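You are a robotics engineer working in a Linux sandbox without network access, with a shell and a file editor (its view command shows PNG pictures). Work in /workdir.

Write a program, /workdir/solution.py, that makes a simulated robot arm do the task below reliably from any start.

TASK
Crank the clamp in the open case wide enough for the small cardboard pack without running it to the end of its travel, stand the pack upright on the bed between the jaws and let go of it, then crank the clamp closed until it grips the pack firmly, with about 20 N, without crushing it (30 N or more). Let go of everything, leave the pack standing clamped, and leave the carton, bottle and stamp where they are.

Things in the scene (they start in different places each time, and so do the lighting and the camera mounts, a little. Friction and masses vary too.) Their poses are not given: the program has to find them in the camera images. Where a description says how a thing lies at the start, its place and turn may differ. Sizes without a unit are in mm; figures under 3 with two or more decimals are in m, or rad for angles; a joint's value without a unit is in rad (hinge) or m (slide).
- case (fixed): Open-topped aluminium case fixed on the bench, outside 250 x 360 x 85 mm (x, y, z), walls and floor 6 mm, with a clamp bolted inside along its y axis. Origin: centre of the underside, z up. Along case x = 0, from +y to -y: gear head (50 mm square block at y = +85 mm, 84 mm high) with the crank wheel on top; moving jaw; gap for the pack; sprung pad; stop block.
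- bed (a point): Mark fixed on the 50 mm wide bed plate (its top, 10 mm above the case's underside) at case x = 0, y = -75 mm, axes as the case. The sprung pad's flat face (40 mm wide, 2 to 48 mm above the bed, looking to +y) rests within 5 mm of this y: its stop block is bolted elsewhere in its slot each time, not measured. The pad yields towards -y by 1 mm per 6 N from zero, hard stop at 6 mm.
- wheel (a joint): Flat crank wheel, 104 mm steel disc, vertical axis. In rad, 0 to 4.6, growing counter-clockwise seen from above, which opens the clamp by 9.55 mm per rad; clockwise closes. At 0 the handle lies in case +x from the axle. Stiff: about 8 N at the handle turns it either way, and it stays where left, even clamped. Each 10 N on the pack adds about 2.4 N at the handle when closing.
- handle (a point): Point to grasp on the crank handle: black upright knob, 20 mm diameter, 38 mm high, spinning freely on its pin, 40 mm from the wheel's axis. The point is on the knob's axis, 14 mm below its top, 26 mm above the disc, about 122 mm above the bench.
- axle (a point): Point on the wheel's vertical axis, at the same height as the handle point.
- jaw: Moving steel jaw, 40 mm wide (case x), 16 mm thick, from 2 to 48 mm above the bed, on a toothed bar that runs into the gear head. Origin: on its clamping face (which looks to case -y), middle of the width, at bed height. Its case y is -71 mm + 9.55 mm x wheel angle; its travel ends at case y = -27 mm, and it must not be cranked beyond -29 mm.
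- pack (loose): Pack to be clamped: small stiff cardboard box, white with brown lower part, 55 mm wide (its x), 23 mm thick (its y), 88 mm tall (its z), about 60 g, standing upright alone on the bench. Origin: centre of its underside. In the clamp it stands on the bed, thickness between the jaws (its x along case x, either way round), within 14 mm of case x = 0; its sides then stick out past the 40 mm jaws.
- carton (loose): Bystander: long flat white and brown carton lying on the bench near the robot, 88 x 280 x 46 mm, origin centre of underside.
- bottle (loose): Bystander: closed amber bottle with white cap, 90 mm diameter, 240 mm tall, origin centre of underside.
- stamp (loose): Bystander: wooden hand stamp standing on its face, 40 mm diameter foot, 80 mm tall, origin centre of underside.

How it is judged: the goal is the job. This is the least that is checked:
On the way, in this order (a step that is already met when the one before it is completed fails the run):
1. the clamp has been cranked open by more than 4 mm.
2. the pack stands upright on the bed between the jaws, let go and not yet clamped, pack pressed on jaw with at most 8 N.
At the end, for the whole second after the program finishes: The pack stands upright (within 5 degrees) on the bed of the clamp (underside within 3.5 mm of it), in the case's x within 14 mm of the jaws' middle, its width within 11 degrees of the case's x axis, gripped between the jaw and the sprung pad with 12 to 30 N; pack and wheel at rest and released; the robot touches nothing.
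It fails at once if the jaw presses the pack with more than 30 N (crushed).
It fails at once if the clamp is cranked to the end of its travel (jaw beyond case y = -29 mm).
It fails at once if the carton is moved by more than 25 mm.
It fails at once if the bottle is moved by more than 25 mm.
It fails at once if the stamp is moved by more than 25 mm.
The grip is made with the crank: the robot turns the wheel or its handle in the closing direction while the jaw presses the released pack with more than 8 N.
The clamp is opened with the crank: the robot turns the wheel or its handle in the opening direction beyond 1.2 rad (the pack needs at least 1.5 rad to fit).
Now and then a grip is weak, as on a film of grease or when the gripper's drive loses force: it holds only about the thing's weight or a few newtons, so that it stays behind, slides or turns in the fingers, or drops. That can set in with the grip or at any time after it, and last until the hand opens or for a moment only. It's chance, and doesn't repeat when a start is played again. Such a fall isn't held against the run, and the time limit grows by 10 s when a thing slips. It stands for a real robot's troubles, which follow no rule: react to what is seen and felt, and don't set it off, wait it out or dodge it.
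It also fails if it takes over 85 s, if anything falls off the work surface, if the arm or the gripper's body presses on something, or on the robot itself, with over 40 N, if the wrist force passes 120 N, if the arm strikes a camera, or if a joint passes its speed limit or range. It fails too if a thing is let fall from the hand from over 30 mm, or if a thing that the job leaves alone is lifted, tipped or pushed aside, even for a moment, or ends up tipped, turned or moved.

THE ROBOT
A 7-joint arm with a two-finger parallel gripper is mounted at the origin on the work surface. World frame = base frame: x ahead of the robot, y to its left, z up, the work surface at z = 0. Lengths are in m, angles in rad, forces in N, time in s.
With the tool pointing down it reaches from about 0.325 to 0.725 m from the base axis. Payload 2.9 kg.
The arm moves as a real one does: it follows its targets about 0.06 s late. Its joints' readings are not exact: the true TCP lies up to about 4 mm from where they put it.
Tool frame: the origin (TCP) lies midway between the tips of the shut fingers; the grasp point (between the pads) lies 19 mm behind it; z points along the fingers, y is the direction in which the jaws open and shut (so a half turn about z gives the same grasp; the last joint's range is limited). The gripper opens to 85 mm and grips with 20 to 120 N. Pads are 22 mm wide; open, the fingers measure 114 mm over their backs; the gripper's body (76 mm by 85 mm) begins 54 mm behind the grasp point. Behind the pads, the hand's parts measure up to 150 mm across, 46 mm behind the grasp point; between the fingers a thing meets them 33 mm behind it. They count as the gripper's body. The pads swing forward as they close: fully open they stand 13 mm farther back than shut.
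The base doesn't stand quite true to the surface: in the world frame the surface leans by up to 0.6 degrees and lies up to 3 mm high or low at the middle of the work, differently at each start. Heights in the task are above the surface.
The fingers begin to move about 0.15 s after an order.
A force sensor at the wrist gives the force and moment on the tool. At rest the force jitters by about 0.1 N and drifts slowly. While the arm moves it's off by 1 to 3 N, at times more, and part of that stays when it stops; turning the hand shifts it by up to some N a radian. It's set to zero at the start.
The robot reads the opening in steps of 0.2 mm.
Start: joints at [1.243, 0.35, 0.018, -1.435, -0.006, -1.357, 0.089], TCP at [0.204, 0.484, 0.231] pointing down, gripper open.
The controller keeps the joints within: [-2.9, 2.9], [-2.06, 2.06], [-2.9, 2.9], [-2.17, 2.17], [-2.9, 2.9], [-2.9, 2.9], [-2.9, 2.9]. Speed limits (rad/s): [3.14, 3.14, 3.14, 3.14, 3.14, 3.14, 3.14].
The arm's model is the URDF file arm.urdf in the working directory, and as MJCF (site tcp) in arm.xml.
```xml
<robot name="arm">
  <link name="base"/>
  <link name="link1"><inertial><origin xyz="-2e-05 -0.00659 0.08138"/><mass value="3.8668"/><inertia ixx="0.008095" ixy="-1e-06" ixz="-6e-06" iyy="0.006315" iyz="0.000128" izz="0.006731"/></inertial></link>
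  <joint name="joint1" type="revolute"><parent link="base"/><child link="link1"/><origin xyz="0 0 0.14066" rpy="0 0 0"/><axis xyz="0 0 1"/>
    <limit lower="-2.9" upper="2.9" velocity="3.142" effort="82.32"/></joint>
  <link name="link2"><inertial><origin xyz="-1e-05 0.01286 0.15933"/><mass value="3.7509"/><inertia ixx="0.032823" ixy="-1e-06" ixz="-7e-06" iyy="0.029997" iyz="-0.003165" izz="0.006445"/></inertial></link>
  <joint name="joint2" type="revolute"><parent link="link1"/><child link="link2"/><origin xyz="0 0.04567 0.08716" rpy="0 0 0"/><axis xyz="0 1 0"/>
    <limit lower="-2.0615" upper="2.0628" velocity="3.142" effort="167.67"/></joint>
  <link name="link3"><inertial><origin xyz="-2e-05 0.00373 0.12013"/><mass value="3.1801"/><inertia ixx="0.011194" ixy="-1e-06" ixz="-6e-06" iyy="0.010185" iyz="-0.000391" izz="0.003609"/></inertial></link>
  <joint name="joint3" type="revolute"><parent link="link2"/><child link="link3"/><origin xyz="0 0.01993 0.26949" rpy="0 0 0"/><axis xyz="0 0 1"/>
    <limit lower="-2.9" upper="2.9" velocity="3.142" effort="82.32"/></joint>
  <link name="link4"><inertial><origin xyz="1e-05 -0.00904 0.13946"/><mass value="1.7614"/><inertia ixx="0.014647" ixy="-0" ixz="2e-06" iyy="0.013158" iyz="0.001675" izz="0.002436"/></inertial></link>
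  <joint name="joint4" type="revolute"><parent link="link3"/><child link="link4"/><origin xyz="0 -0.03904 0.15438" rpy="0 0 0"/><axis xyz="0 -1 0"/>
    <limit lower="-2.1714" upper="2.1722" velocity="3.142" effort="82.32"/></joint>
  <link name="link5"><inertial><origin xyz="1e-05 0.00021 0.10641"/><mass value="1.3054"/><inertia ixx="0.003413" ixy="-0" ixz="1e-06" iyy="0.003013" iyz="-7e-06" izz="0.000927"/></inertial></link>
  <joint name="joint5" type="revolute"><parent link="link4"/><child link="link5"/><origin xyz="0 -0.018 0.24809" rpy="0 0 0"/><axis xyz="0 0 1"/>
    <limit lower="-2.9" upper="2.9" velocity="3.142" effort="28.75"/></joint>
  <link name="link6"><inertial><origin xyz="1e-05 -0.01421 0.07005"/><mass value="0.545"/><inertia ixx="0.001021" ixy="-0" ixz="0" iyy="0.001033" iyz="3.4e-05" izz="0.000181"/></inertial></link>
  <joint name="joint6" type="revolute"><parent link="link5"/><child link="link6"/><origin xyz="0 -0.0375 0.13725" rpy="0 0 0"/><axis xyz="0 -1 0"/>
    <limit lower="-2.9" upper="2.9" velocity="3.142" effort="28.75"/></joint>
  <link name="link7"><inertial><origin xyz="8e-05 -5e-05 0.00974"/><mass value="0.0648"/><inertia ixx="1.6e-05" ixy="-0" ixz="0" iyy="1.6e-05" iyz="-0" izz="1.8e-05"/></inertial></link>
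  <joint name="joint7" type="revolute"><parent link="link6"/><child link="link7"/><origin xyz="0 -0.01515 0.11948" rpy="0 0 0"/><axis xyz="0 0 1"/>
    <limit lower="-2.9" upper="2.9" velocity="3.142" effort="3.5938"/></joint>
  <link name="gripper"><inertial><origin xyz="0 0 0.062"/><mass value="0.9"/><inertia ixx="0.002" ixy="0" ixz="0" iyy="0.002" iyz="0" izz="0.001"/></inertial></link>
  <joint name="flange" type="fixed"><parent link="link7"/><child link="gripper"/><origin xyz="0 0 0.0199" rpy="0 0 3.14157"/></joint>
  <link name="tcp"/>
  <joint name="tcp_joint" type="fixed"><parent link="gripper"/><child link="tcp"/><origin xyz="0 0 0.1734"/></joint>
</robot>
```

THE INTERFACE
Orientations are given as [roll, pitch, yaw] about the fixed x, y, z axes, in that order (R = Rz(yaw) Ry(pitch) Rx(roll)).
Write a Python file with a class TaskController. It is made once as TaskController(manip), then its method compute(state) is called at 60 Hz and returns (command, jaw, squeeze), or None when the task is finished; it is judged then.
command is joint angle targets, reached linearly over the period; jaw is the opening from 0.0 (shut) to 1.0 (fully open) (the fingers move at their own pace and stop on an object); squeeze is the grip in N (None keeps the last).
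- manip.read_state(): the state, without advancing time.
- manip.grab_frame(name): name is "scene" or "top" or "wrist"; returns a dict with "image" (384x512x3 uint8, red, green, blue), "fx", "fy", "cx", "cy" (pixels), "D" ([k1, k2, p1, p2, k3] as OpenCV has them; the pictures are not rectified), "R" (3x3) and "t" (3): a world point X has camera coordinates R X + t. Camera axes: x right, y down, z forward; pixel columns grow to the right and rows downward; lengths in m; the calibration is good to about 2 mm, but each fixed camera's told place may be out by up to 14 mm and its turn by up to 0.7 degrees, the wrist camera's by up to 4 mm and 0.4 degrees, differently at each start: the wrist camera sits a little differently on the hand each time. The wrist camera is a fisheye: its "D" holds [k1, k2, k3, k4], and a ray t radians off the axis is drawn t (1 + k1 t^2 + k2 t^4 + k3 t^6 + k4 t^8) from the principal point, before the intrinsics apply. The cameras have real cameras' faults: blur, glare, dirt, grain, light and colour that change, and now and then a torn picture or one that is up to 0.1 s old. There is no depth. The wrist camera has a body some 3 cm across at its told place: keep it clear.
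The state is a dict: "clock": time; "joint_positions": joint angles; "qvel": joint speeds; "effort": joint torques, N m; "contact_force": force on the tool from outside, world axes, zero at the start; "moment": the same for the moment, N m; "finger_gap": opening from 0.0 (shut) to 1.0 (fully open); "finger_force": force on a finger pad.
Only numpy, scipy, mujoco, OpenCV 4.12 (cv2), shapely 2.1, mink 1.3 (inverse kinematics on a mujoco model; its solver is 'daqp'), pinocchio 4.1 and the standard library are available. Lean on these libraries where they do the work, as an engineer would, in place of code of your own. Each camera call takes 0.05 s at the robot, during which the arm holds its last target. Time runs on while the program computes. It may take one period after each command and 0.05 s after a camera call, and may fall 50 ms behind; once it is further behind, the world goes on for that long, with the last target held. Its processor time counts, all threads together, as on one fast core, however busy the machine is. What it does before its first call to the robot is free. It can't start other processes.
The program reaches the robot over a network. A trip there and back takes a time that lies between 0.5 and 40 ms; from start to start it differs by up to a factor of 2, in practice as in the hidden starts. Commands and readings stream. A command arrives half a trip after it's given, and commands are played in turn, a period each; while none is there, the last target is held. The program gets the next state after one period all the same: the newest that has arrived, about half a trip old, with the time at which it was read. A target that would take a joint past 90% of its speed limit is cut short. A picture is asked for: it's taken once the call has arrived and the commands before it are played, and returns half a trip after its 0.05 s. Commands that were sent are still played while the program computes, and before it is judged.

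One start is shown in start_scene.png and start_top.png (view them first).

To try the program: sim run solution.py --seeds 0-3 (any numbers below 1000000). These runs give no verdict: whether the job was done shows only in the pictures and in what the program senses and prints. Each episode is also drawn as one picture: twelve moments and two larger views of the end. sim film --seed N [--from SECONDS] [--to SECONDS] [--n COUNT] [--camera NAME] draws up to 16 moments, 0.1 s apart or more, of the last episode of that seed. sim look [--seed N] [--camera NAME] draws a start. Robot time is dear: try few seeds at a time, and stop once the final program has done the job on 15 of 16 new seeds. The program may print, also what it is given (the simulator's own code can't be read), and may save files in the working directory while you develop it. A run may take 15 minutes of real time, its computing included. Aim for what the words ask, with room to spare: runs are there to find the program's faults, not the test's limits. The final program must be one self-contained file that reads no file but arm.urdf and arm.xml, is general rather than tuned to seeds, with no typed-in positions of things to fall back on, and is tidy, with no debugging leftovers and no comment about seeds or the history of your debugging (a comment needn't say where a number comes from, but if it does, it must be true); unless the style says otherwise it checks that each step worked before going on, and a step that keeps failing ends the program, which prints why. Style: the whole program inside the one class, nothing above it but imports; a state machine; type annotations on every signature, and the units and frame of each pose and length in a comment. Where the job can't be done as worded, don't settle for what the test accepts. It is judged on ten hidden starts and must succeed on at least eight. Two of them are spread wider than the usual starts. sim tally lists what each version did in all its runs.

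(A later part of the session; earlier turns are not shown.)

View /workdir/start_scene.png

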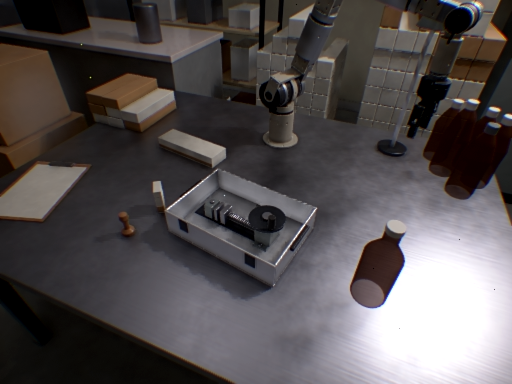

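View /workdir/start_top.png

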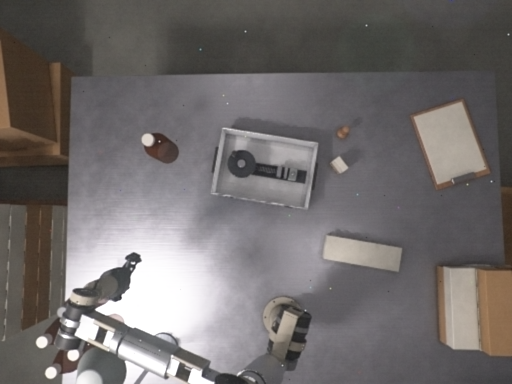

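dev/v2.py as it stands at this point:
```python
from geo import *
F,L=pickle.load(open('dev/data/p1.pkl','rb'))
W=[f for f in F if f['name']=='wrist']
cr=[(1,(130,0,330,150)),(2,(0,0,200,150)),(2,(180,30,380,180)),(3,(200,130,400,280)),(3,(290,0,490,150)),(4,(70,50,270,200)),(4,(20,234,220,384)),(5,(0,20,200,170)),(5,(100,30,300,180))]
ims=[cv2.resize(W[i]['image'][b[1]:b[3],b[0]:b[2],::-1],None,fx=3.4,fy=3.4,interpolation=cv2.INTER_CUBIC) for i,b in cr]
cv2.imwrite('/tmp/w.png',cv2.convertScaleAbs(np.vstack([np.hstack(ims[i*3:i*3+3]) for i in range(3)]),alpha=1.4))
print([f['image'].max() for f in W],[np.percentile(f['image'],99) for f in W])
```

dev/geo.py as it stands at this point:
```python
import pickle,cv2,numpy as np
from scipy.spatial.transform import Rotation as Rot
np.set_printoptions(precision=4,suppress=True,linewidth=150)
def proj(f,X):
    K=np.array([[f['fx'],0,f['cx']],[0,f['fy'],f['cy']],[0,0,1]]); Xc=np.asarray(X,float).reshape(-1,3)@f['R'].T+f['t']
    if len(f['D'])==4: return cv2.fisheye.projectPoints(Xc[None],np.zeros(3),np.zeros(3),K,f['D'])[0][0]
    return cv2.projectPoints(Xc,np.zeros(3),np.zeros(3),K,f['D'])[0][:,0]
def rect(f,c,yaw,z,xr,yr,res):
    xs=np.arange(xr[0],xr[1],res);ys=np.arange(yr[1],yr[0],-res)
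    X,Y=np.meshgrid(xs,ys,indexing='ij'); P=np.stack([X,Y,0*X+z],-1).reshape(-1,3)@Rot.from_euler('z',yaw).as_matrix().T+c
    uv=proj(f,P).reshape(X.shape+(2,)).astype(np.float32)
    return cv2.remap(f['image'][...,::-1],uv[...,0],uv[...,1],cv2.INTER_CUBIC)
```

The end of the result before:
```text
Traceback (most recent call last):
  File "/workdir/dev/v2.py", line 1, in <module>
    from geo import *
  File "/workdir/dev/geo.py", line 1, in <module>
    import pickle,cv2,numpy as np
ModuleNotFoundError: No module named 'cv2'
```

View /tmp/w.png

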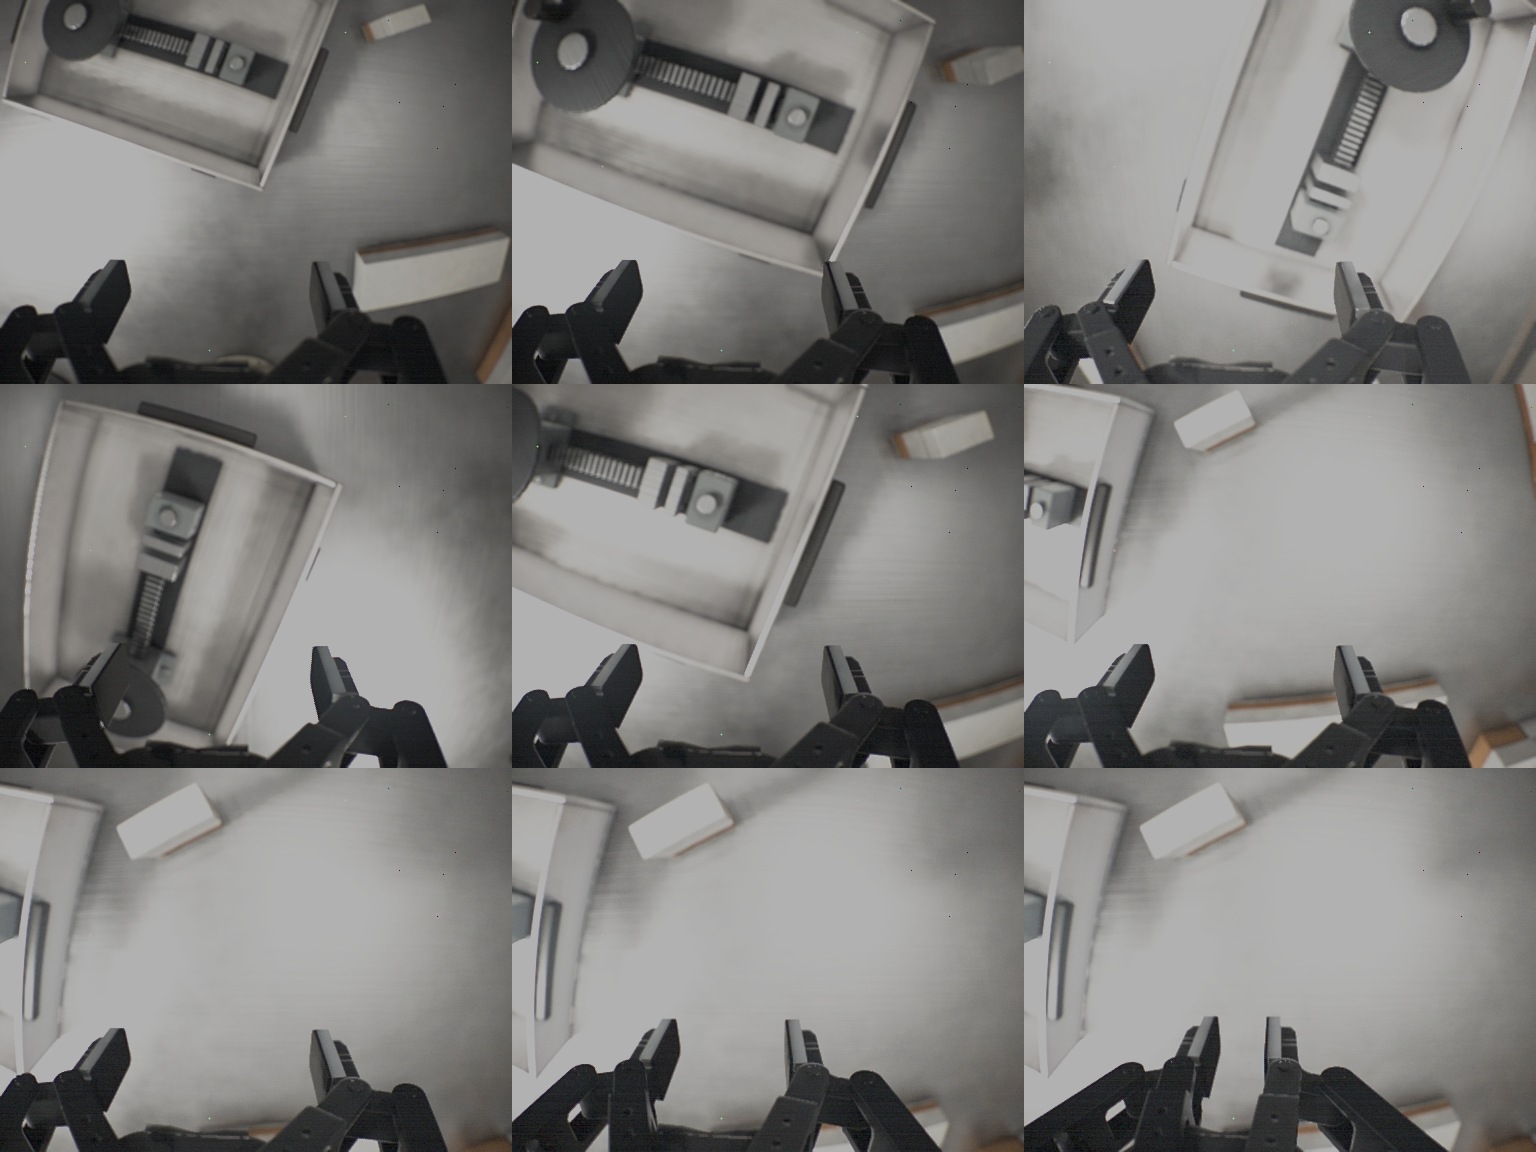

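```bash
cd /workdir; python dev/v2.py
```

View /tmp/w.png

```text
[np.uint8(177), np.uint8(177), np.uint8(177), np.uint8(177), np.uint8(177), np.uint8(177), np.uint8(177), np.uint8(177), np.uint8(177), np.uint8(177), np.uint8(177)] [np.float64(177.0), np.float64(177.0), np.float64(177.0), np.float64(177.0), np.float64(177.0), np.float64(177.0), np.float64(177.0), np.float64(177.0), np.float64(177.0), np.float64(177.0), np.float64(177.0)]
```

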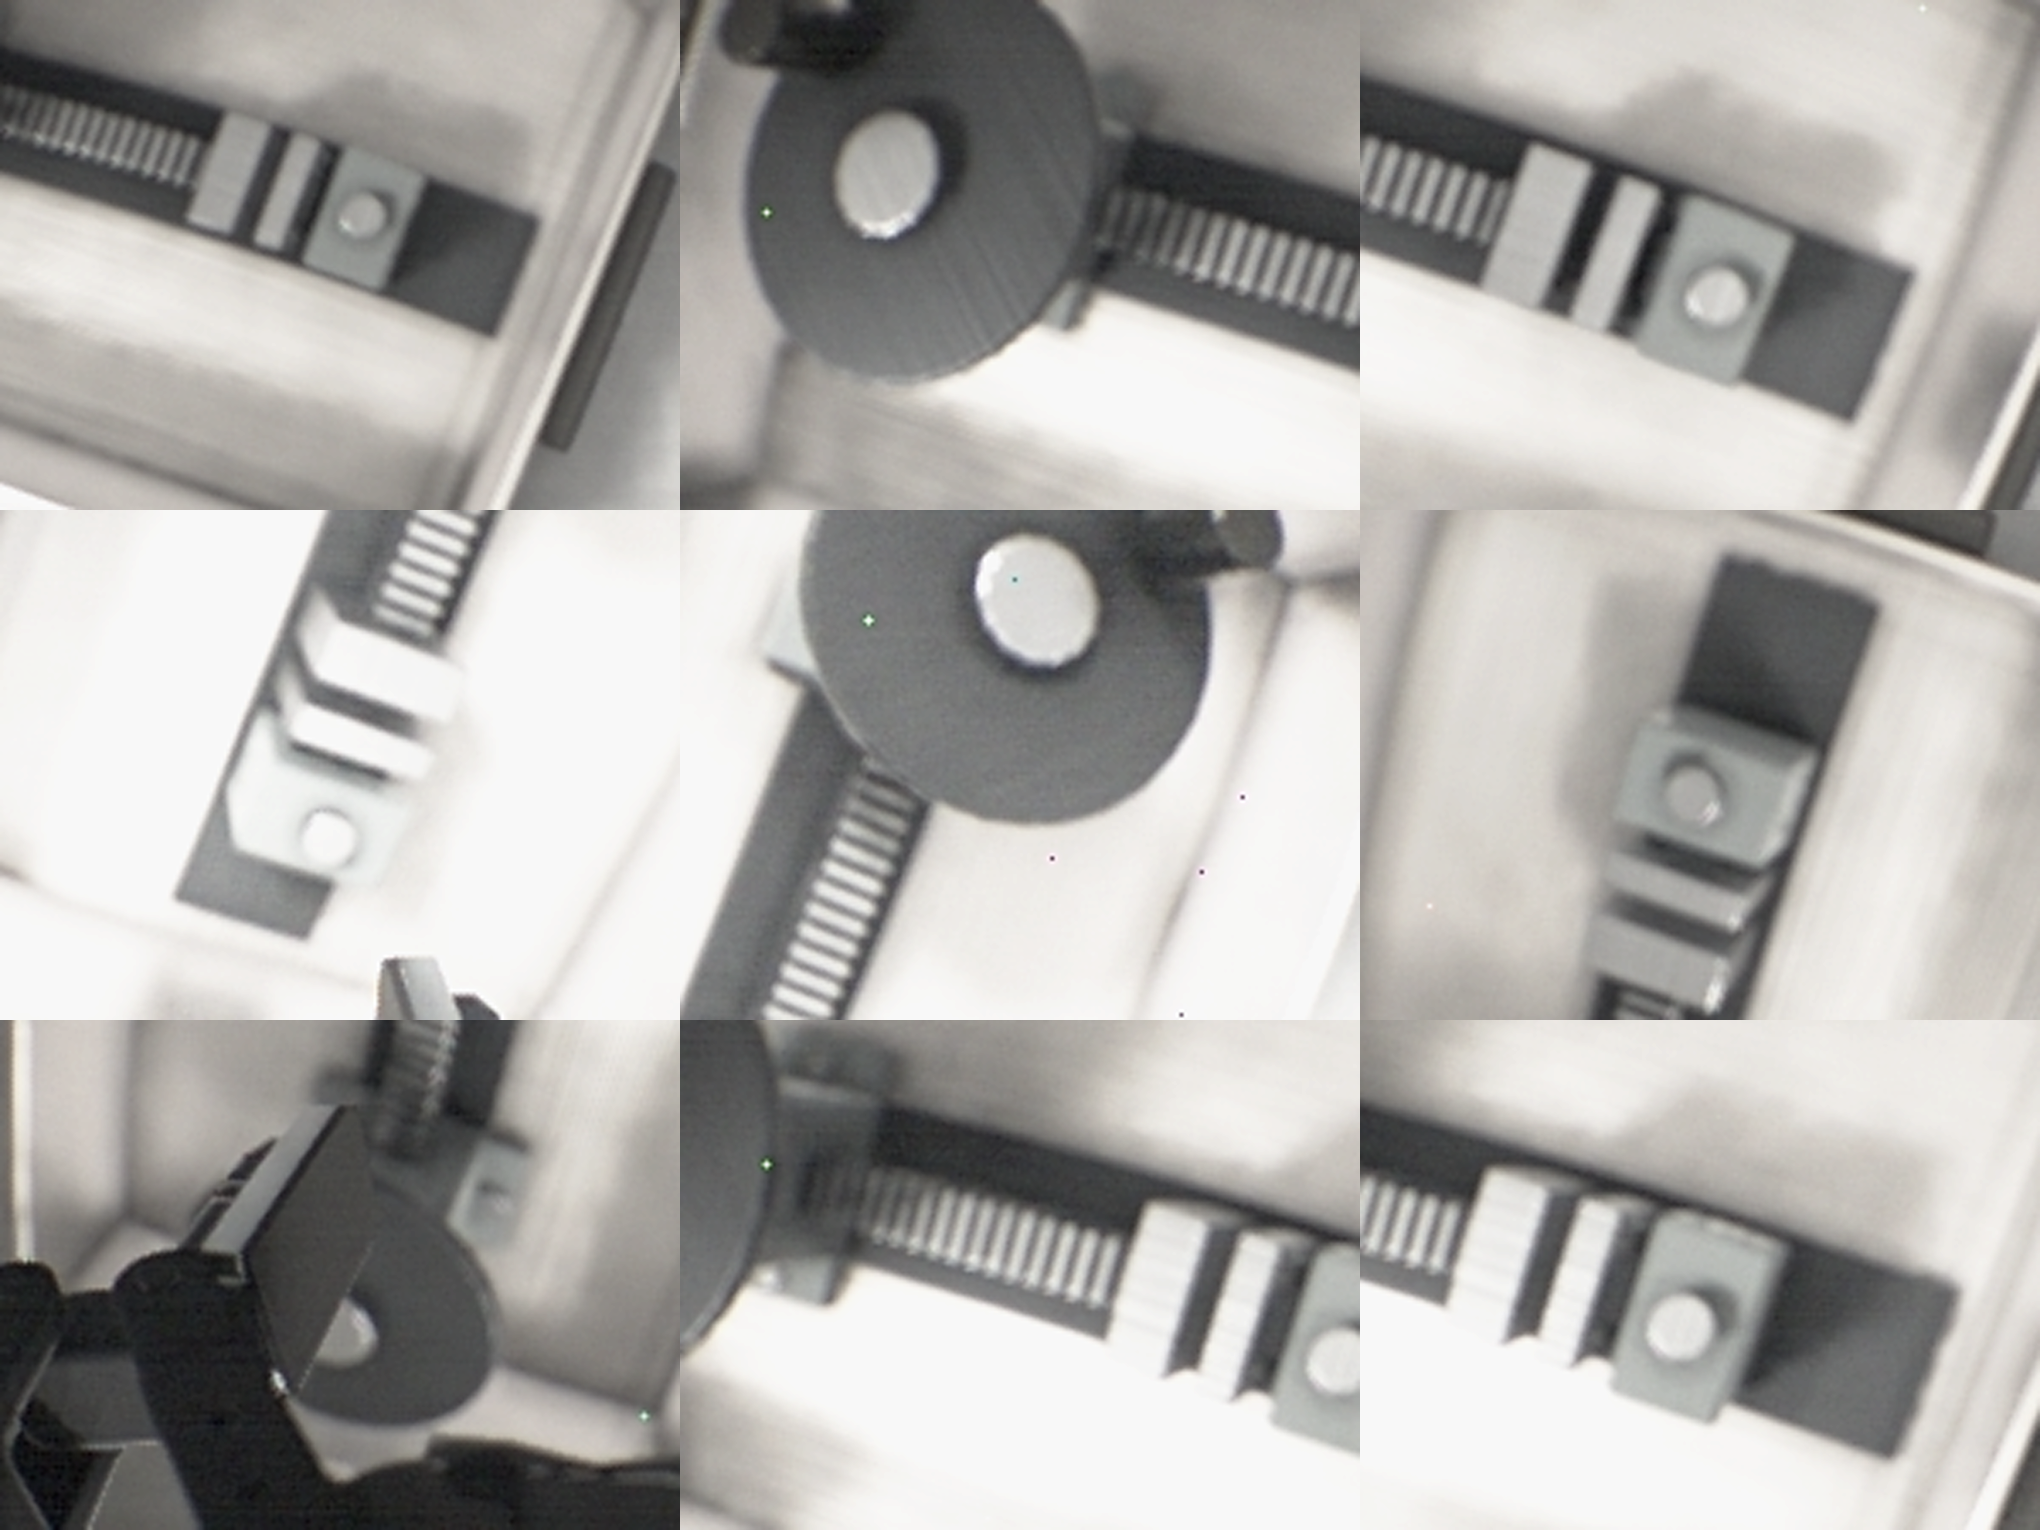

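```bash
cd /workdir; cat > dev/v3.py <<'EOF'
from geo import *
import time
F,L=pickle.load(open('dev/data/p1.pkl','rb'))
top=F[0]
def field(g):
    g=cv2.GaussianBlur(g,(0,0),0.8); gx=cv2.Sobel(g,-1,1,0)/8; gy=cv2.Sobel(g,-1,0,1)/8
    m2=gx*gx+gy*gy+0.02**2
    return np.dstack([(gx*gx-gy*gy)/m2,2*gx*gy/m2])
def seg(a,b,step=0.004):
    a,b=np.array(a),np.array(b);n=int(np.linalg.norm(b-a)/step);u=(np.arange(n)+.5)[:,None]/n
    return a+(b-a)*u,np.tile((b-a)/np.linalg.norm(b-a),(n,1))
def plane(f,z,x0,y0,n,res):
    K=np.array([[f['fx'],0,f['cx']],[0,f['fy'],f['cy']],[0,0,1]])
    H=np.c_[f['R'][:,0]*res,f['R'][:,1]*res,f['R']@[x0,y0,z]+f['t']]
    m=cv2.initUndistortRectifyMap(K,f['D'],np.linalg.inv(H),np.eye(3),n,cv2.CV_32FC1)
    return cv2.remap(np.log(cv2.cvtColor(f['image'],cv2.COLOR_RGB2GRAY).astype('f4')+15),*m,cv2.INTER_LINEAR)
res=0.004
C=[(-.123,-.178),(.123,-.178),(.123,.178),(-.123,.178)]
rim=[seg(C[i],C[(i+1)%4],0.012) for i in range(4)]
a=np.linspace(0,6.28,80);rim.append((np.c_[.052*np.cos(a),.085+.052*np.sin(a)],np.c_[-np.sin(a),np.cos(a)]))
bed=[seg((s*.025,-.15),(s*.025,.03)) for s in(-1,1)]
out=[]
for s in range(24):
    f=dict(top);f['image']=cv2.imread(f'dev/looks/top_{s}.png')[...,::-1].copy()
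    t0=time.time();x0,y0=0.05,-0.65
    fl={z:field(plane(f,z,x0,y0,(240,325),res)) for z in(.09,.01)}
    best=[]
    for yaw in np.radians(np.arange(-180,180,4)):
        Rz=Rot.from_euler('z',yaw).as_matrix()[:2,:2];S=0
        for z,E in((.09,rim),(.01,bed)):
            P=np.vstack([e[0] for e in E])@Rz.T;T=np.vstack([e[1] for e in E])@Rz.T
            k=np.zeros((113,113,2),'f4');ij=np.round(P/res).astype(int)+56
            np.add.at(k,(ij[:,1],ij[:,0]),-np.c_[T[:,0]**2-T[:,1]**2,2*T[:,0]*T[:,1]])
            S=S+cv2.matchTemplate(fl[z],k,cv2.TM_CCORR)/270
        _,v,_,l=cv2.minMaxLoc(S);best.append((v,x0+(l[0]+56)*res,y0+(l[1]+56)*res,yaw))
    best=np.array(best);b=best[best[:,0].argmax()];o=best[abs(best[:,3]-b[3])>.3,0].max()
    print(s,b,round(o,3),round(time.time()-t0,2))
    out.append(cv2.resize(rect(f,[b[1],b[2],0],b[3],.09,(-.15,.15),(-.2,.2),.002),None,fx=1.3,fy=1.3))
cv2.imwrite('/tmp/w.png',np.vstack([np.hstack(out[i*6:i*6+6]) for i in range(4)]))
EOF
OMP_NUM_THREADS=1 python dev/v3.py
```

View /tmp/w.png

```text
0 [ 0.7439  0.606   0.102  -0.3491] 0.595 1.12
1 [0.6897 0.662  0.122  0.3491] 0.44 1.01
2 [ 0.6702  0.45   -0.01   -0.3491] 0.396 0.92
3 [0.6997 0.454  0.062  0.    ] 0.553 0.92
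4 [ 0.7284  0.51    0.07   -0.3491] 0.477 1.1
5 [ 0.73    0.63   -0.01   -0.1396] 0.48 1.07
6 [ 0.6937  0.538   0.158  -0.1396] 0.499 0.97
7 [ 0.7516  0.566   0.09   -0.2094] 0.596 0.96
8 [0.7431 0.578  0.066  0.1396] 0.437 0.95
9 [0.735  0.478  0.026  0.2094] 0.409 1.14
10 [ 0.7576  0.642  -0.034  -0.2793] 0.574 1.02
11 [ 0.6518  0.446   0.098  -0.3491] 0.391 1.03
12 [ 0.7332  0.614   0.162  -0.2793] 0.465 1.07
13 [ 0.6631  0.518   0.114  -0.1396] 0.427 0.97
14 [0.7488 0.662  0.166  0.2094] 0.484 1.08
15 [ 0.7896  0.522   0.13   -0.3491] 0.503 1.13
16 [ 0.7096  0.566  -0.046  -0.0698] 0.375 1.18
17 [ 0.8041  0.674  -0.018  -0.1396] 0.524 1.03
18 [ 0.6851  0.582   0.054  -0.3491] 0.449 1.07
19 [ 0.7534  0.582   0.134  -0.3491] 0.426 1.11
20 [0.7331 0.586  0.13   0.    ] 0.489 1.09
21 [ 0.7434  0.63    0.026  -0.2793] 0.504 1.05
22 [0.725  0.57   0.05   0.1396] 0.525 1.07
23 [ 0.7684  0.582   0.022  -0.2793] 0.471 1.1
```

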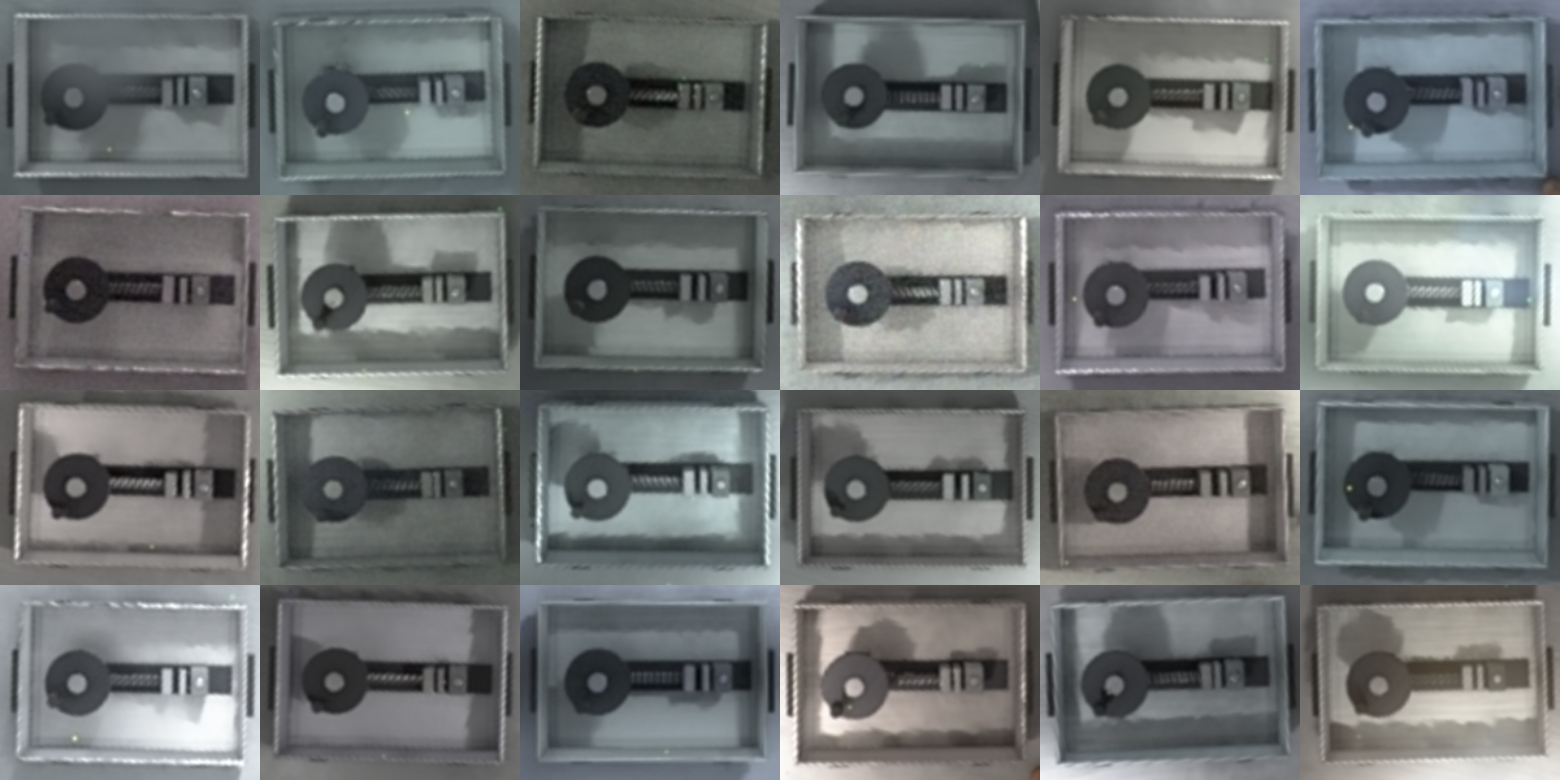

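```bash
cd /workdir; cat > dev/core.py <<'EOF'
from __future__ import annotations

from collections.abc import Callable, Generator
from typing import Any

import cv2
import mink
import mujoco
import numpy as np
from scipy.optimize import least_squares
from scipy.spatial.transform import Rotation


class TaskController:
    RATE = 60.0

    class View:
        def __init__(self, frames, mount):
            f = frames[-1]
            self.mount = mount
            self.R, self.t = np.array(f["R"]), np.array(f["t"])
            raw = np.sort(np.stack([g["image"] for g in frames]), axis=0)[len(frames) // 2]
            K = np.array([[f["fx"], 0, f["cx"]], [0, f["fy"], f["cy"]], [0, 0, 1]])
            self.focal = f["fx"]
            if len(f["D"]) == 4:
                raw, size, self.centre, maps = cv2.medianBlur(raw, 3)[:240], (720, 340), np.array([360.0, 270.0]), cv2.fisheye.initUndistortRectifyMap
            else:
                size, self.centre, maps = (512, 384), np.array([f["cx"], f["cy"]]), cv2.initUndistortRectifyMap
            self.K = np.array([[self.focal, 0, self.centre[0]], [0, self.focal, self.centre[1]], [0, 0, 1]])
            u, v = maps(K, np.array(f["D"]), np.eye(3), self.K, size, cv2.CV_32FC1)
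            self.valid = ((u > 3) & (u < raw.shape[1] - 4) & (v > 3) & (v < raw.shape[0] - 4)).astype(np.float32)
            self.valid[[0, -1]] = self.valid[:, [0, -1]] = 0
            self.rgb = cv2.remap(raw, u, v, cv2.INTER_CUBIC, borderMode=cv2.BORDER_REPLICATE).astype(np.float32)
            self.grey = cv2.GaussianBlur(self.rgb.mean(axis=2), (0, 0), 0.8)
            level = np.log(self.grey + 15)
            gx, gy = (cv2.Sobel(level, -1, *d, scale=1 / 8) for d in ((1, 0), (0, 1)))
            self.grain = np.dstack([gx * gx - gy * gy, 2 * gx * gy]) * (self.valid / (gx * gx + gy * gy + 0.02 ** 2))[..., None]

        def matrix(self, mount=None):
            m = self.mount if mount is None else mount
            return self.K @ cv2.Rodrigues(m[3:])[0] @ np.c_[self.R, self.t - m[:3]]

        def eye(self):
            return self.R.T @ (self.mount[:3] - self.t)

        def project(self, points, mount=None):
            M = self.matrix(mount)
            h = points @ M[:, :3].T + M[:, 3]
            return h[..., :2] / np.maximum(h[..., 2:], 1e-3)

        def lift(self, pixel, z):
            M = self.matrix()
            h = np.linalg.solve(np.c_[M[:, :2], M[:, 2] * z + M[:, 3]], [*pixel, 1])
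            return np.array([h[0] / h[2], h[1] / h[2], z])

        @staticmethod
        def sample(image, pixels):
            flat = pixels.reshape(len(pixels), -1, 2).astype(np.float32)
            return cv2.remap(image, flat, None, cv2.INTER_LINEAR).reshape(pixels.shape[:-1] + image.shape[2:])

    # edges: rows of [point(3), tangent(3), polarity, part]
    @staticmethod
    def _line(a, b, polarity=0, part=0, step=0.006):
        a, b = np.array(a, float), np.array(b, float)
        length = np.linalg.norm(b - a)
        n = max(2, round(length / step))
        return np.c_[a + (b - a) * (np.arange(n)[:, None] + 0.5) / n, np.tile([*(b - a) / length, polarity, part], (n, 1))]

    @staticmethod
    def _ring(centre, radius, count, polarity=0, part=0):
        a = np.arange(count) * 2 * np.pi / count
        return np.c_[centre + radius * np.c_[np.cos(a), np.sin(a), 0 * a], -np.sin(a), np.cos(a), 0 * a, np.tile([polarity, part], (count, 1))]

    @staticmethod
    def _to_world(pose, points):
        return points @ Rotation.from_euler("xyz", pose[3:6]).as_matrix().T + pose[:3]

    @staticmethod
    def _to_local(pose, points):
        return (points - pose[:3]) @ Rotation.from_euler("xyz", pose[3:6]).as_matrix()

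    @staticmethod
    def _hidden(points, eye, boxes):
        ray = eye - points
        with np.errstate(divide="ignore", invalid="ignore"):
            s = (boxes[None] - points[:, None, None]) / ray[:, None, None]
        enter, leave = s.min(axis=2).max(axis=2), s.max(axis=2).min(axis=2)
        return ((leave > np.maximum(enter, 0.005)) & (enter < 1)).any(axis=1)

    def _shifts(self, clamp):
        angle, jaw, pad, block = clamp[6:10]
        return np.array([[0, 0, 0], [0.04 * np.cos(angle), 0.04 * np.sin(angle), 0], [0, jaw, 0], [0, pad, 0], [0, block, 0]])

    PAD = 0.008
    def _clamp_edges(self, clamp, eye, parts=(0, 1, 2, 3, 4)):
        eye = self._to_local(clamp, eye)
        shifts = self._shifts(clamp)
        rows = []
        corners = np.array([[-1, -1], [1, -1], [1, 1], [-1, 1], [-1, -1]]) * [0.125, 0.18]
        rows += [self._line([*a, 0.085], [*b, 0.085], step=0.012) for a, b in zip(corners, corners[1:])]
        rows += [self._line([0.025 * s, -0.06 - 0.09 * s, 0.01], [0.025 * s, -0.06 + 0.09 * s, 0.01], -1) for s in (-1, 1)]
        disc = self._ring([0, 0.085, 0.096], 0.052, 60, -1)
        rows.append(disc[np.einsum("ij,ij->i", eye - disc[:, :3], disc[:, :3] - [0, 0.085, 0.096]) < 0.052 * 0.02])
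        if 1 in parts:
            rows.append(self._ring([0, 0.085, 0.136], 0.01, 16, 0, 1))
        for part, low, high in ((2, 0, 0.016), (3, -self.PAD, 0)):
            if part in parts:
                rows.append(self._line([-0.016, low, 0.058], [0.016, low, 0.058], 1, part, 0.002))
                rows.append(self._line([0.016, high, 0.058], [-0.016, high, 0.058], 1, part, 0.002))
        edges = np.vstack(rows)
        points = edges[:, :3] + shifts[edges[:, 7].astype(int)]
        boxes = np.array([
            [[-0.125, -0.18, 0], [-0.119, 0.18, 0.084]], [[0.119, -0.18, 0], [0.125, 0.18, 0.084]],
            [[-0.125, -0.18, 0], [0.125, -0.174, 0.084]], [[-0.125, 0.174, 0], [0.125, 0.18, 0.084]],
            [[-0.023, -0.125, 0.011], [0.023, clamp[7] + 0.016, 0.0575]],
            [[-0.052, 0.033, 0.09], [0.052, 0.137, 0.0955]]])
        return edges[~self._hidden(points, eye, boxes)]

    def _place(self, pose, edges):
        points = edges[:, :3]
        if len(pose) > 6:
            points = points + self._shifts(pose)[edges[:, 7].astype(int)]
        return self._to_world(pose, np.stack([points, points + 1e-3 * edges[:, 3:6]]))

    def _match(self, view, pose, edges, reach):
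        here, ahead = view.project(self._place(pose, edges))
        along = (ahead - here) / np.maximum(np.linalg.norm(ahead - here, axis=1, keepdims=True), 1e-9)
        normal = along[:, ::-1] * [1, -1]
        offsets = np.arange(-reach - 1, reach + 1.01, 0.5)
        pixels = here[:, None] + offsets[:, None] * normal[:, None]
        inside = view.sample(view.valid, pixels).min(axis=1) > 0.99
        profile = np.mean([view.sample(view.grey, pixels + k * along[:, None]) for k in (-1.2, 0, 1.2)], axis=0)
        slope = (profile[:, 2:] - profile[:, :-2]) / (profile.mean(axis=1, keepdims=True) + 15)
        slope = np.where(edges[:, 6:7] == 0, np.abs(slope), slope * edges[:, 6:7])
        before, middle, after = slope[:, :-2], slope[:, 1:-1], slope[:, 2:]
        peaks = np.where((middle >= before) & (middle > after), middle, 0)
        best = np.argmax(np.sqrt(np.maximum(peaks, 0)) * np.exp(-(offsets[2:-2] / reach) ** 2), axis=1)
        pick = np.arange(len(best)), best
        bend = np.minimum(before[pick] - 2 * middle[pick] + after[pick], -1e-9)
        offset = offsets[2:-2][best] + np.clip(0.25 * (before[pick] - after[pick]) / bend, -0.25, 0.25)
        strength = np.maximum(peaks[pick], 0)
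        weight = strength ** 2 / (strength ** 2 + 0.02 ** 2)
        return edges[inside], (here + offset[:, None] * normal)[inside], normal[inside], weight[inside]

    def _fit(self, views, outline, guess, spread, reaches, mount_spread=None):
        spread = np.r_[spread, np.zeros(6) if mount_spread is None else mount_spread]
        free, prior, size = spread > 0, np.r_[guess, views[0].mount], len(guess)

        def unpack(x):
            values = prior.copy()
            values[free] += x * spread[free]
            return values[:size], None if mount_spread is None else values[size:]

        def misses(x):
            pose, mount = unpack(x)
            return np.concatenate([((view.project(self._place(pose, edges)[0], mount) - pixels) * normals).sum(axis=1)
                                   for view, (edges, pixels, normals, _) in zip(views, matches)])

        x = np.zeros(free.sum())
        for reach in reaches:
            pose = unpack(x)[0]
            matches = [self._match(view, pose, outline(pose, view.eye()), reach) for view in views]
            weight, scale = np.concatenate([m[3] for m in matches]), reach / 4
            x = least_squares(lambda x: np.r_[x, np.sqrt(weight) * np.arctan(misses(x) / scale)], x, max_nfev=4, ftol=1e-3).x
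            if mount_spread is not None:
                views[0].mount[:] = unpack(x)[1]
        self.dbg = (views, matches, misses(x))
        return unpack(x)[0], float(np.sum(weight * (np.abs(misses(x)) < 1.2)) / max(len(weight), 20))

    def _agreement(self, view, points):
        here, ahead = view.project(points)
        dx, dy = np.moveaxis(ahead - here, -1, 0)
        grain = view.sample(view.grain, here)
        return (grain[..., 0] * (dy * dy - dx * dx) - grain[..., 1] * 2 * dx * dy) / (dx * dx + dy * dy + 1e-9)

    def _spot_case(self, view):
        cell, corner = 0.003, np.array([0.15, -0.5])
        M = view.matrix()
        H = np.c_[M[:, :2] * cell, M @ [*corner, 0.096, 1]]
        level = cv2.warpPerspective(np.log(view.grey + 15), H, (250, 370), flags=cv2.WARP_INVERSE_MAP | cv2.INTER_LINEAR, borderMode=cv2.BORDER_REPLICATE)
        slope = np.dstack([cv2.Sobel(level, -1, *d, scale=1 / 8) for d in ((1, 0), (0, 1))])
        slope /= np.sqrt((slope ** 2).sum(axis=2, keepdims=True) + 0.02 ** 2)
        xy = np.dstack(np.meshgrid(*[np.arange(-20, 21) * cell] * 2))
        r = np.linalg.norm(xy, axis=2, keepdims=True) + 1e-9
        kernel = xy / r * (np.exp(-((r - 0.052) / cell) ** 2) - np.exp(-((r - 0.014) / cell) ** 2))
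        response = cv2.matchTemplate(slope, kernel.astype(np.float32), cv2.TM_CCORR)
        best = (-np.inf, None)
        yaws = np.radians(np.arange(-180, 180, 1.5))
        turns = Rotation.from_euler("z", yaws[:, None]).as_matrix()
        edges = self._clamp_edges(np.r_[np.zeros(6), 0, -0.06, -0.075, -0.09], np.array([0, 0.085, 10]), (0,))
        local = np.stack([edges[:, :3], edges[:, :3] + 1e-3 * edges[:, 3:6]]) - [0, 0.085, 0]
        for _ in range(3):
            peak = cv2.minMaxLoc(response)[3]
            cv2.circle(response, peak, 10, 0, -1)
            axle = np.r_[corner + (np.array(peak) + 20) * cell, 0]
            scores = self._agreement(view, np.einsum("yij,knj->kyni", turns, local) + axle).mean(axis=1)
            i = scores.argmax()
            if scores[i] > best[0]:
                best = scores[i], np.r_[axle - turns[i] @ [0, 0.085, 0], 0, 0, yaws[i]]
        return best[1], best[0]

    # motion
    def __init__(self, manip):
        cv2.setNumThreads(1)
        self.manip = manip
        model = mujoco.MjModel.from_xml_path("arm.xml")
        self.arm = mink.Configuration(model)
        self.reach_task = mink.FrameTask("tcp", "site", 1.0, 1.0)
        self.posture = mink.PostureTask(model, [0, 0, 0.01, 0, 0.002, 0, 0])
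        self.posture.set_target(np.zeros(7))
        self.limits = [mink.ConfigurationLimit(model, min_distance_from_limits=0.03)]
        self.mounts = {name: np.zeros(6) for name in ("top", "scene", "wrist")}
        self.jaw, self.squeeze = 1.0, 40.0
        if manip is None: return
        self.state = manip.read_state()
        self.joints = np.array(self.state["joint_positions"])
        T = self._tool(self.joints)
        self.pose = np.r_[T[:3, 3], np.arctan2(T[1, 0], T[0, 0]), 0]
        self.machine = self._run()

    def _tool(self, joints):
        self.arm.update(joints)
        return self.arm.get_transform_frame_to_world("tcp", "site").as_matrix()

    def _solve(self, pose, seed, steps=2):
        turn = mink.SO3.from_rpy_radians(np.pi, pose[4], pose[3])
        self.reach_task.set_target(mink.SE3.from_rotation_and_translation(turn, pose[:3]))
        self.arm.update(seed)
        for _ in range(steps):
            self.arm.integrate_inplace(mink.solve_ik(self.arm, [self.reach_task, self.posture], 1.0, "daqp", 1e-6, limits=self.limits), 1.0)
        return self.arm.q

    def _aim(self, pose):
        self.pose = np.array(pose, float)
        self.joints = self._solve(self.pose, self.joints)

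    def _move(self, goal, speed=0.35):
        start, goal = self.pose.copy(), np.array(goal, float)
        way = np.linalg.norm(goal[:3] - start[:3])
        duration = max(0.25 + way / speed, 0.2 + np.abs(goal[3:] - start[3:]).max() / 1.3)
        ticks = int(duration * self.RATE)
        for i in range(1, ticks + 1):
            u = i / ticks
            self._aim(start + (goal - start) * u ** 3 * (10 - 15 * u + 6 * u * u))
            yield

    def _wait(self, seconds):
        for _ in range(int(seconds * self.RATE)):
            yield

    def _picture(self, name, count=3):
        return self.View([self.manip.grab_frame(name) for _ in range(count)], self.mounts[name])

    def _viewpoint(self, xy, height, yaw):
        offset = Rotation.from_euler("z", yaw).apply([0.084, -0.02, 0])
        xy = np.array(xy[:2]) - offset[:2]
        r = np.linalg.norm(xy)
        return np.r_[xy * np.clip(r, 0.33, 0.69) / r, height, yaw, 0]

    def compute(self, state):
        self.state = state
        try:
            next(self.machine)
        except StopIteration:
            return None
        return self.joints, self.jaw, self.squeeze
EOF
cat > dev/probe2_tail.py <<'EOF'

import pickle, time, glob
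Base=TaskController
class TaskController(Base):
    def _picture(s,name,count=3):
        fr=[s.manip.grab_frame(name) for _ in range(count)]; s.frames.append((name,fr,s.pose.copy()))
        return s.View(fr,s.mounts[name])
    def _run(s):
        s.frames=[]
        top=s._picture('top'); s._picture('scene')
        t=time.process_time(); case,sc=s._spot_case(top); print(case,sc,time.process_time()-t)
        yaw=case[5]; W=lambda *p: s._to_world(case,np.array(p))
        yield from s._move([0.27,0.40,0.32,0.9,0])
        for p,h,y in ((W(0.06,0,0),0.30,yaw),(W(0.0,-0.065,0),0.16,yaw),(W(0,0.06,0),0.19,yaw-np.pi/2),
                      ([0.52,-0.14],0.30,np.pi/2),([0.66,-0.3],0.30,0)):
            yield from s._move(s._viewpoint(p,h,y)); yield from s._wait(0.25); s._picture('wrist')
        n=len(glob.glob('dev/data/p2_*'))
        pickle.dump(s.frames,open(f'dev/data/p2_{case[0]:.3f}_{case[1]:.3f}.pkl','wb'))
EOF
cat dev/core.py dev/probe2_tail.py > dev/probe2.py
cat > dev/t1.py <<'EOF'
from geo import *
import core,time
c=core.TaskController(None)
F,L=pickle.load(open('dev/data/p1.pkl','rb'))
for s in range(24):
    f=dict(F[0]);f['image']=cv2.imread(f'dev/looks/top_{s}.png')[...,::-1].copy()
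    t=time.time();v=c.View([f],np.zeros(6));print(s,*c._spot_case(v),round(time.time()-t,3))
for f in F[3:8]:
    print(c._spot_case(c.View([f],np.zeros(6))))
EOF
python dev/t1.py
```

```text
0 [ 0.6046  0.1039  0.      0.      0.     -0.3403] 0.7361340906530154 0.092
1 [0.6644 0.1189 0.     0.     0.     0.3403] 0.6589109677784917 0.083
2 [ 0.4456 -0.0101  0.      0.      0.     -0.3403] 0.6489251166193631 0.085
3 [0.4522 0.06   0.     0.     0.     0.0262] 0.679891051319156 0.089
4 [ 0.5077  0.0642  0.      0.      0.     -0.3142] 0.7249041004794013 0.089
5 [ 0.6317 -0.011   0.      0.      0.     -0.1571] 0.7488680451365373 0.08
6 [ 0.5341  0.1565  0.      0.      0.     -0.1047] 0.6867430342805326 0.084
7 [ 0.5682  0.0863  0.      0.      0.     -0.2356] 0.7240933061500123 0.091
8 [0.5743 0.061  0.     0.     0.     0.1571] 0.7185294919660309 0.079
9 [0.4797 0.0199 0.     0.     0.     0.2094] 0.6174308890371363 0.08
10 [ 0.6419 -0.0385  0.      0.      0.     -0.288 ] 0.7203065017723623 0.086
11 [ 0.4456  0.0979  0.      0.      0.     -0.3403] 0.6247434528917614 0.086
12 [ 0.614   0.1619  0.      0.      0.     -0.2618] 0.7370927029456117 0.076
13 [ 0.5177  0.112   0.      0.      0.     -0.1571] 0.588165413484864 0.082
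14 [0.6618 0.1613 0.     0.     0.     0.2356] 0.7549712136000698 0.096
15 [ 0.5206  0.1249  0.      0.      0.     -0.3403] 0.7325531776559742 0.082
16 [ 0.5693 -0.0477  0.      0.      0.     -0.0785] 0.7052730088088158 0.084
17 [ 0.6699 -0.0173  0.      0.      0.     -0.1309] 0.7879115084265187 0.098
18 [ 0.5806  0.0499  0.      0.      0.     -0.3403] 0.6364497684438956 0.089
19 [ 0.5806  0.1339  0.      0.      0.     -0.3403] 0.7622108440010985 0.089
20 [0.585 0.126 0.    0.    0.    0.   ] 0.6553549918692254 0.088
21 [ 0.632   0.0239  0.      0.      0.     -0.2618] 0.7342803734835271 0.088
22 [0.5669 0.0485 0.     0.     0.     0.1047] 0.7912085769466408 0.082
23 [ 0.5789  0.0155  0.      0.      0.     -0.288 ] 0.7269496778486145 0.089
(array([ 0.5896,  0.1069,  0.    ,  0.    ,  0.    , -0.3403]), np.float64(0.4609518034697326))
(array([ 0.5896,  0.1069,  0.    ,  0.    ,  0.    , -0.3403]), np.float64(0.35971134480455835))
(array([ 0.5926,  0.1069,  0.    ,  0.    ,  0.    , -0.3403]), np.float64(0.29384906363286184))
(array([ 0.618 ,  0.632 ,  0.    ,  0.    ,  0.    , -3.1416]), np.float64(0.0))
(array([ 0.6427,  0.1092,  0.    ,  0.    ,  0.    , -0.3142]), np.float64(0.15407662708507427))
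```

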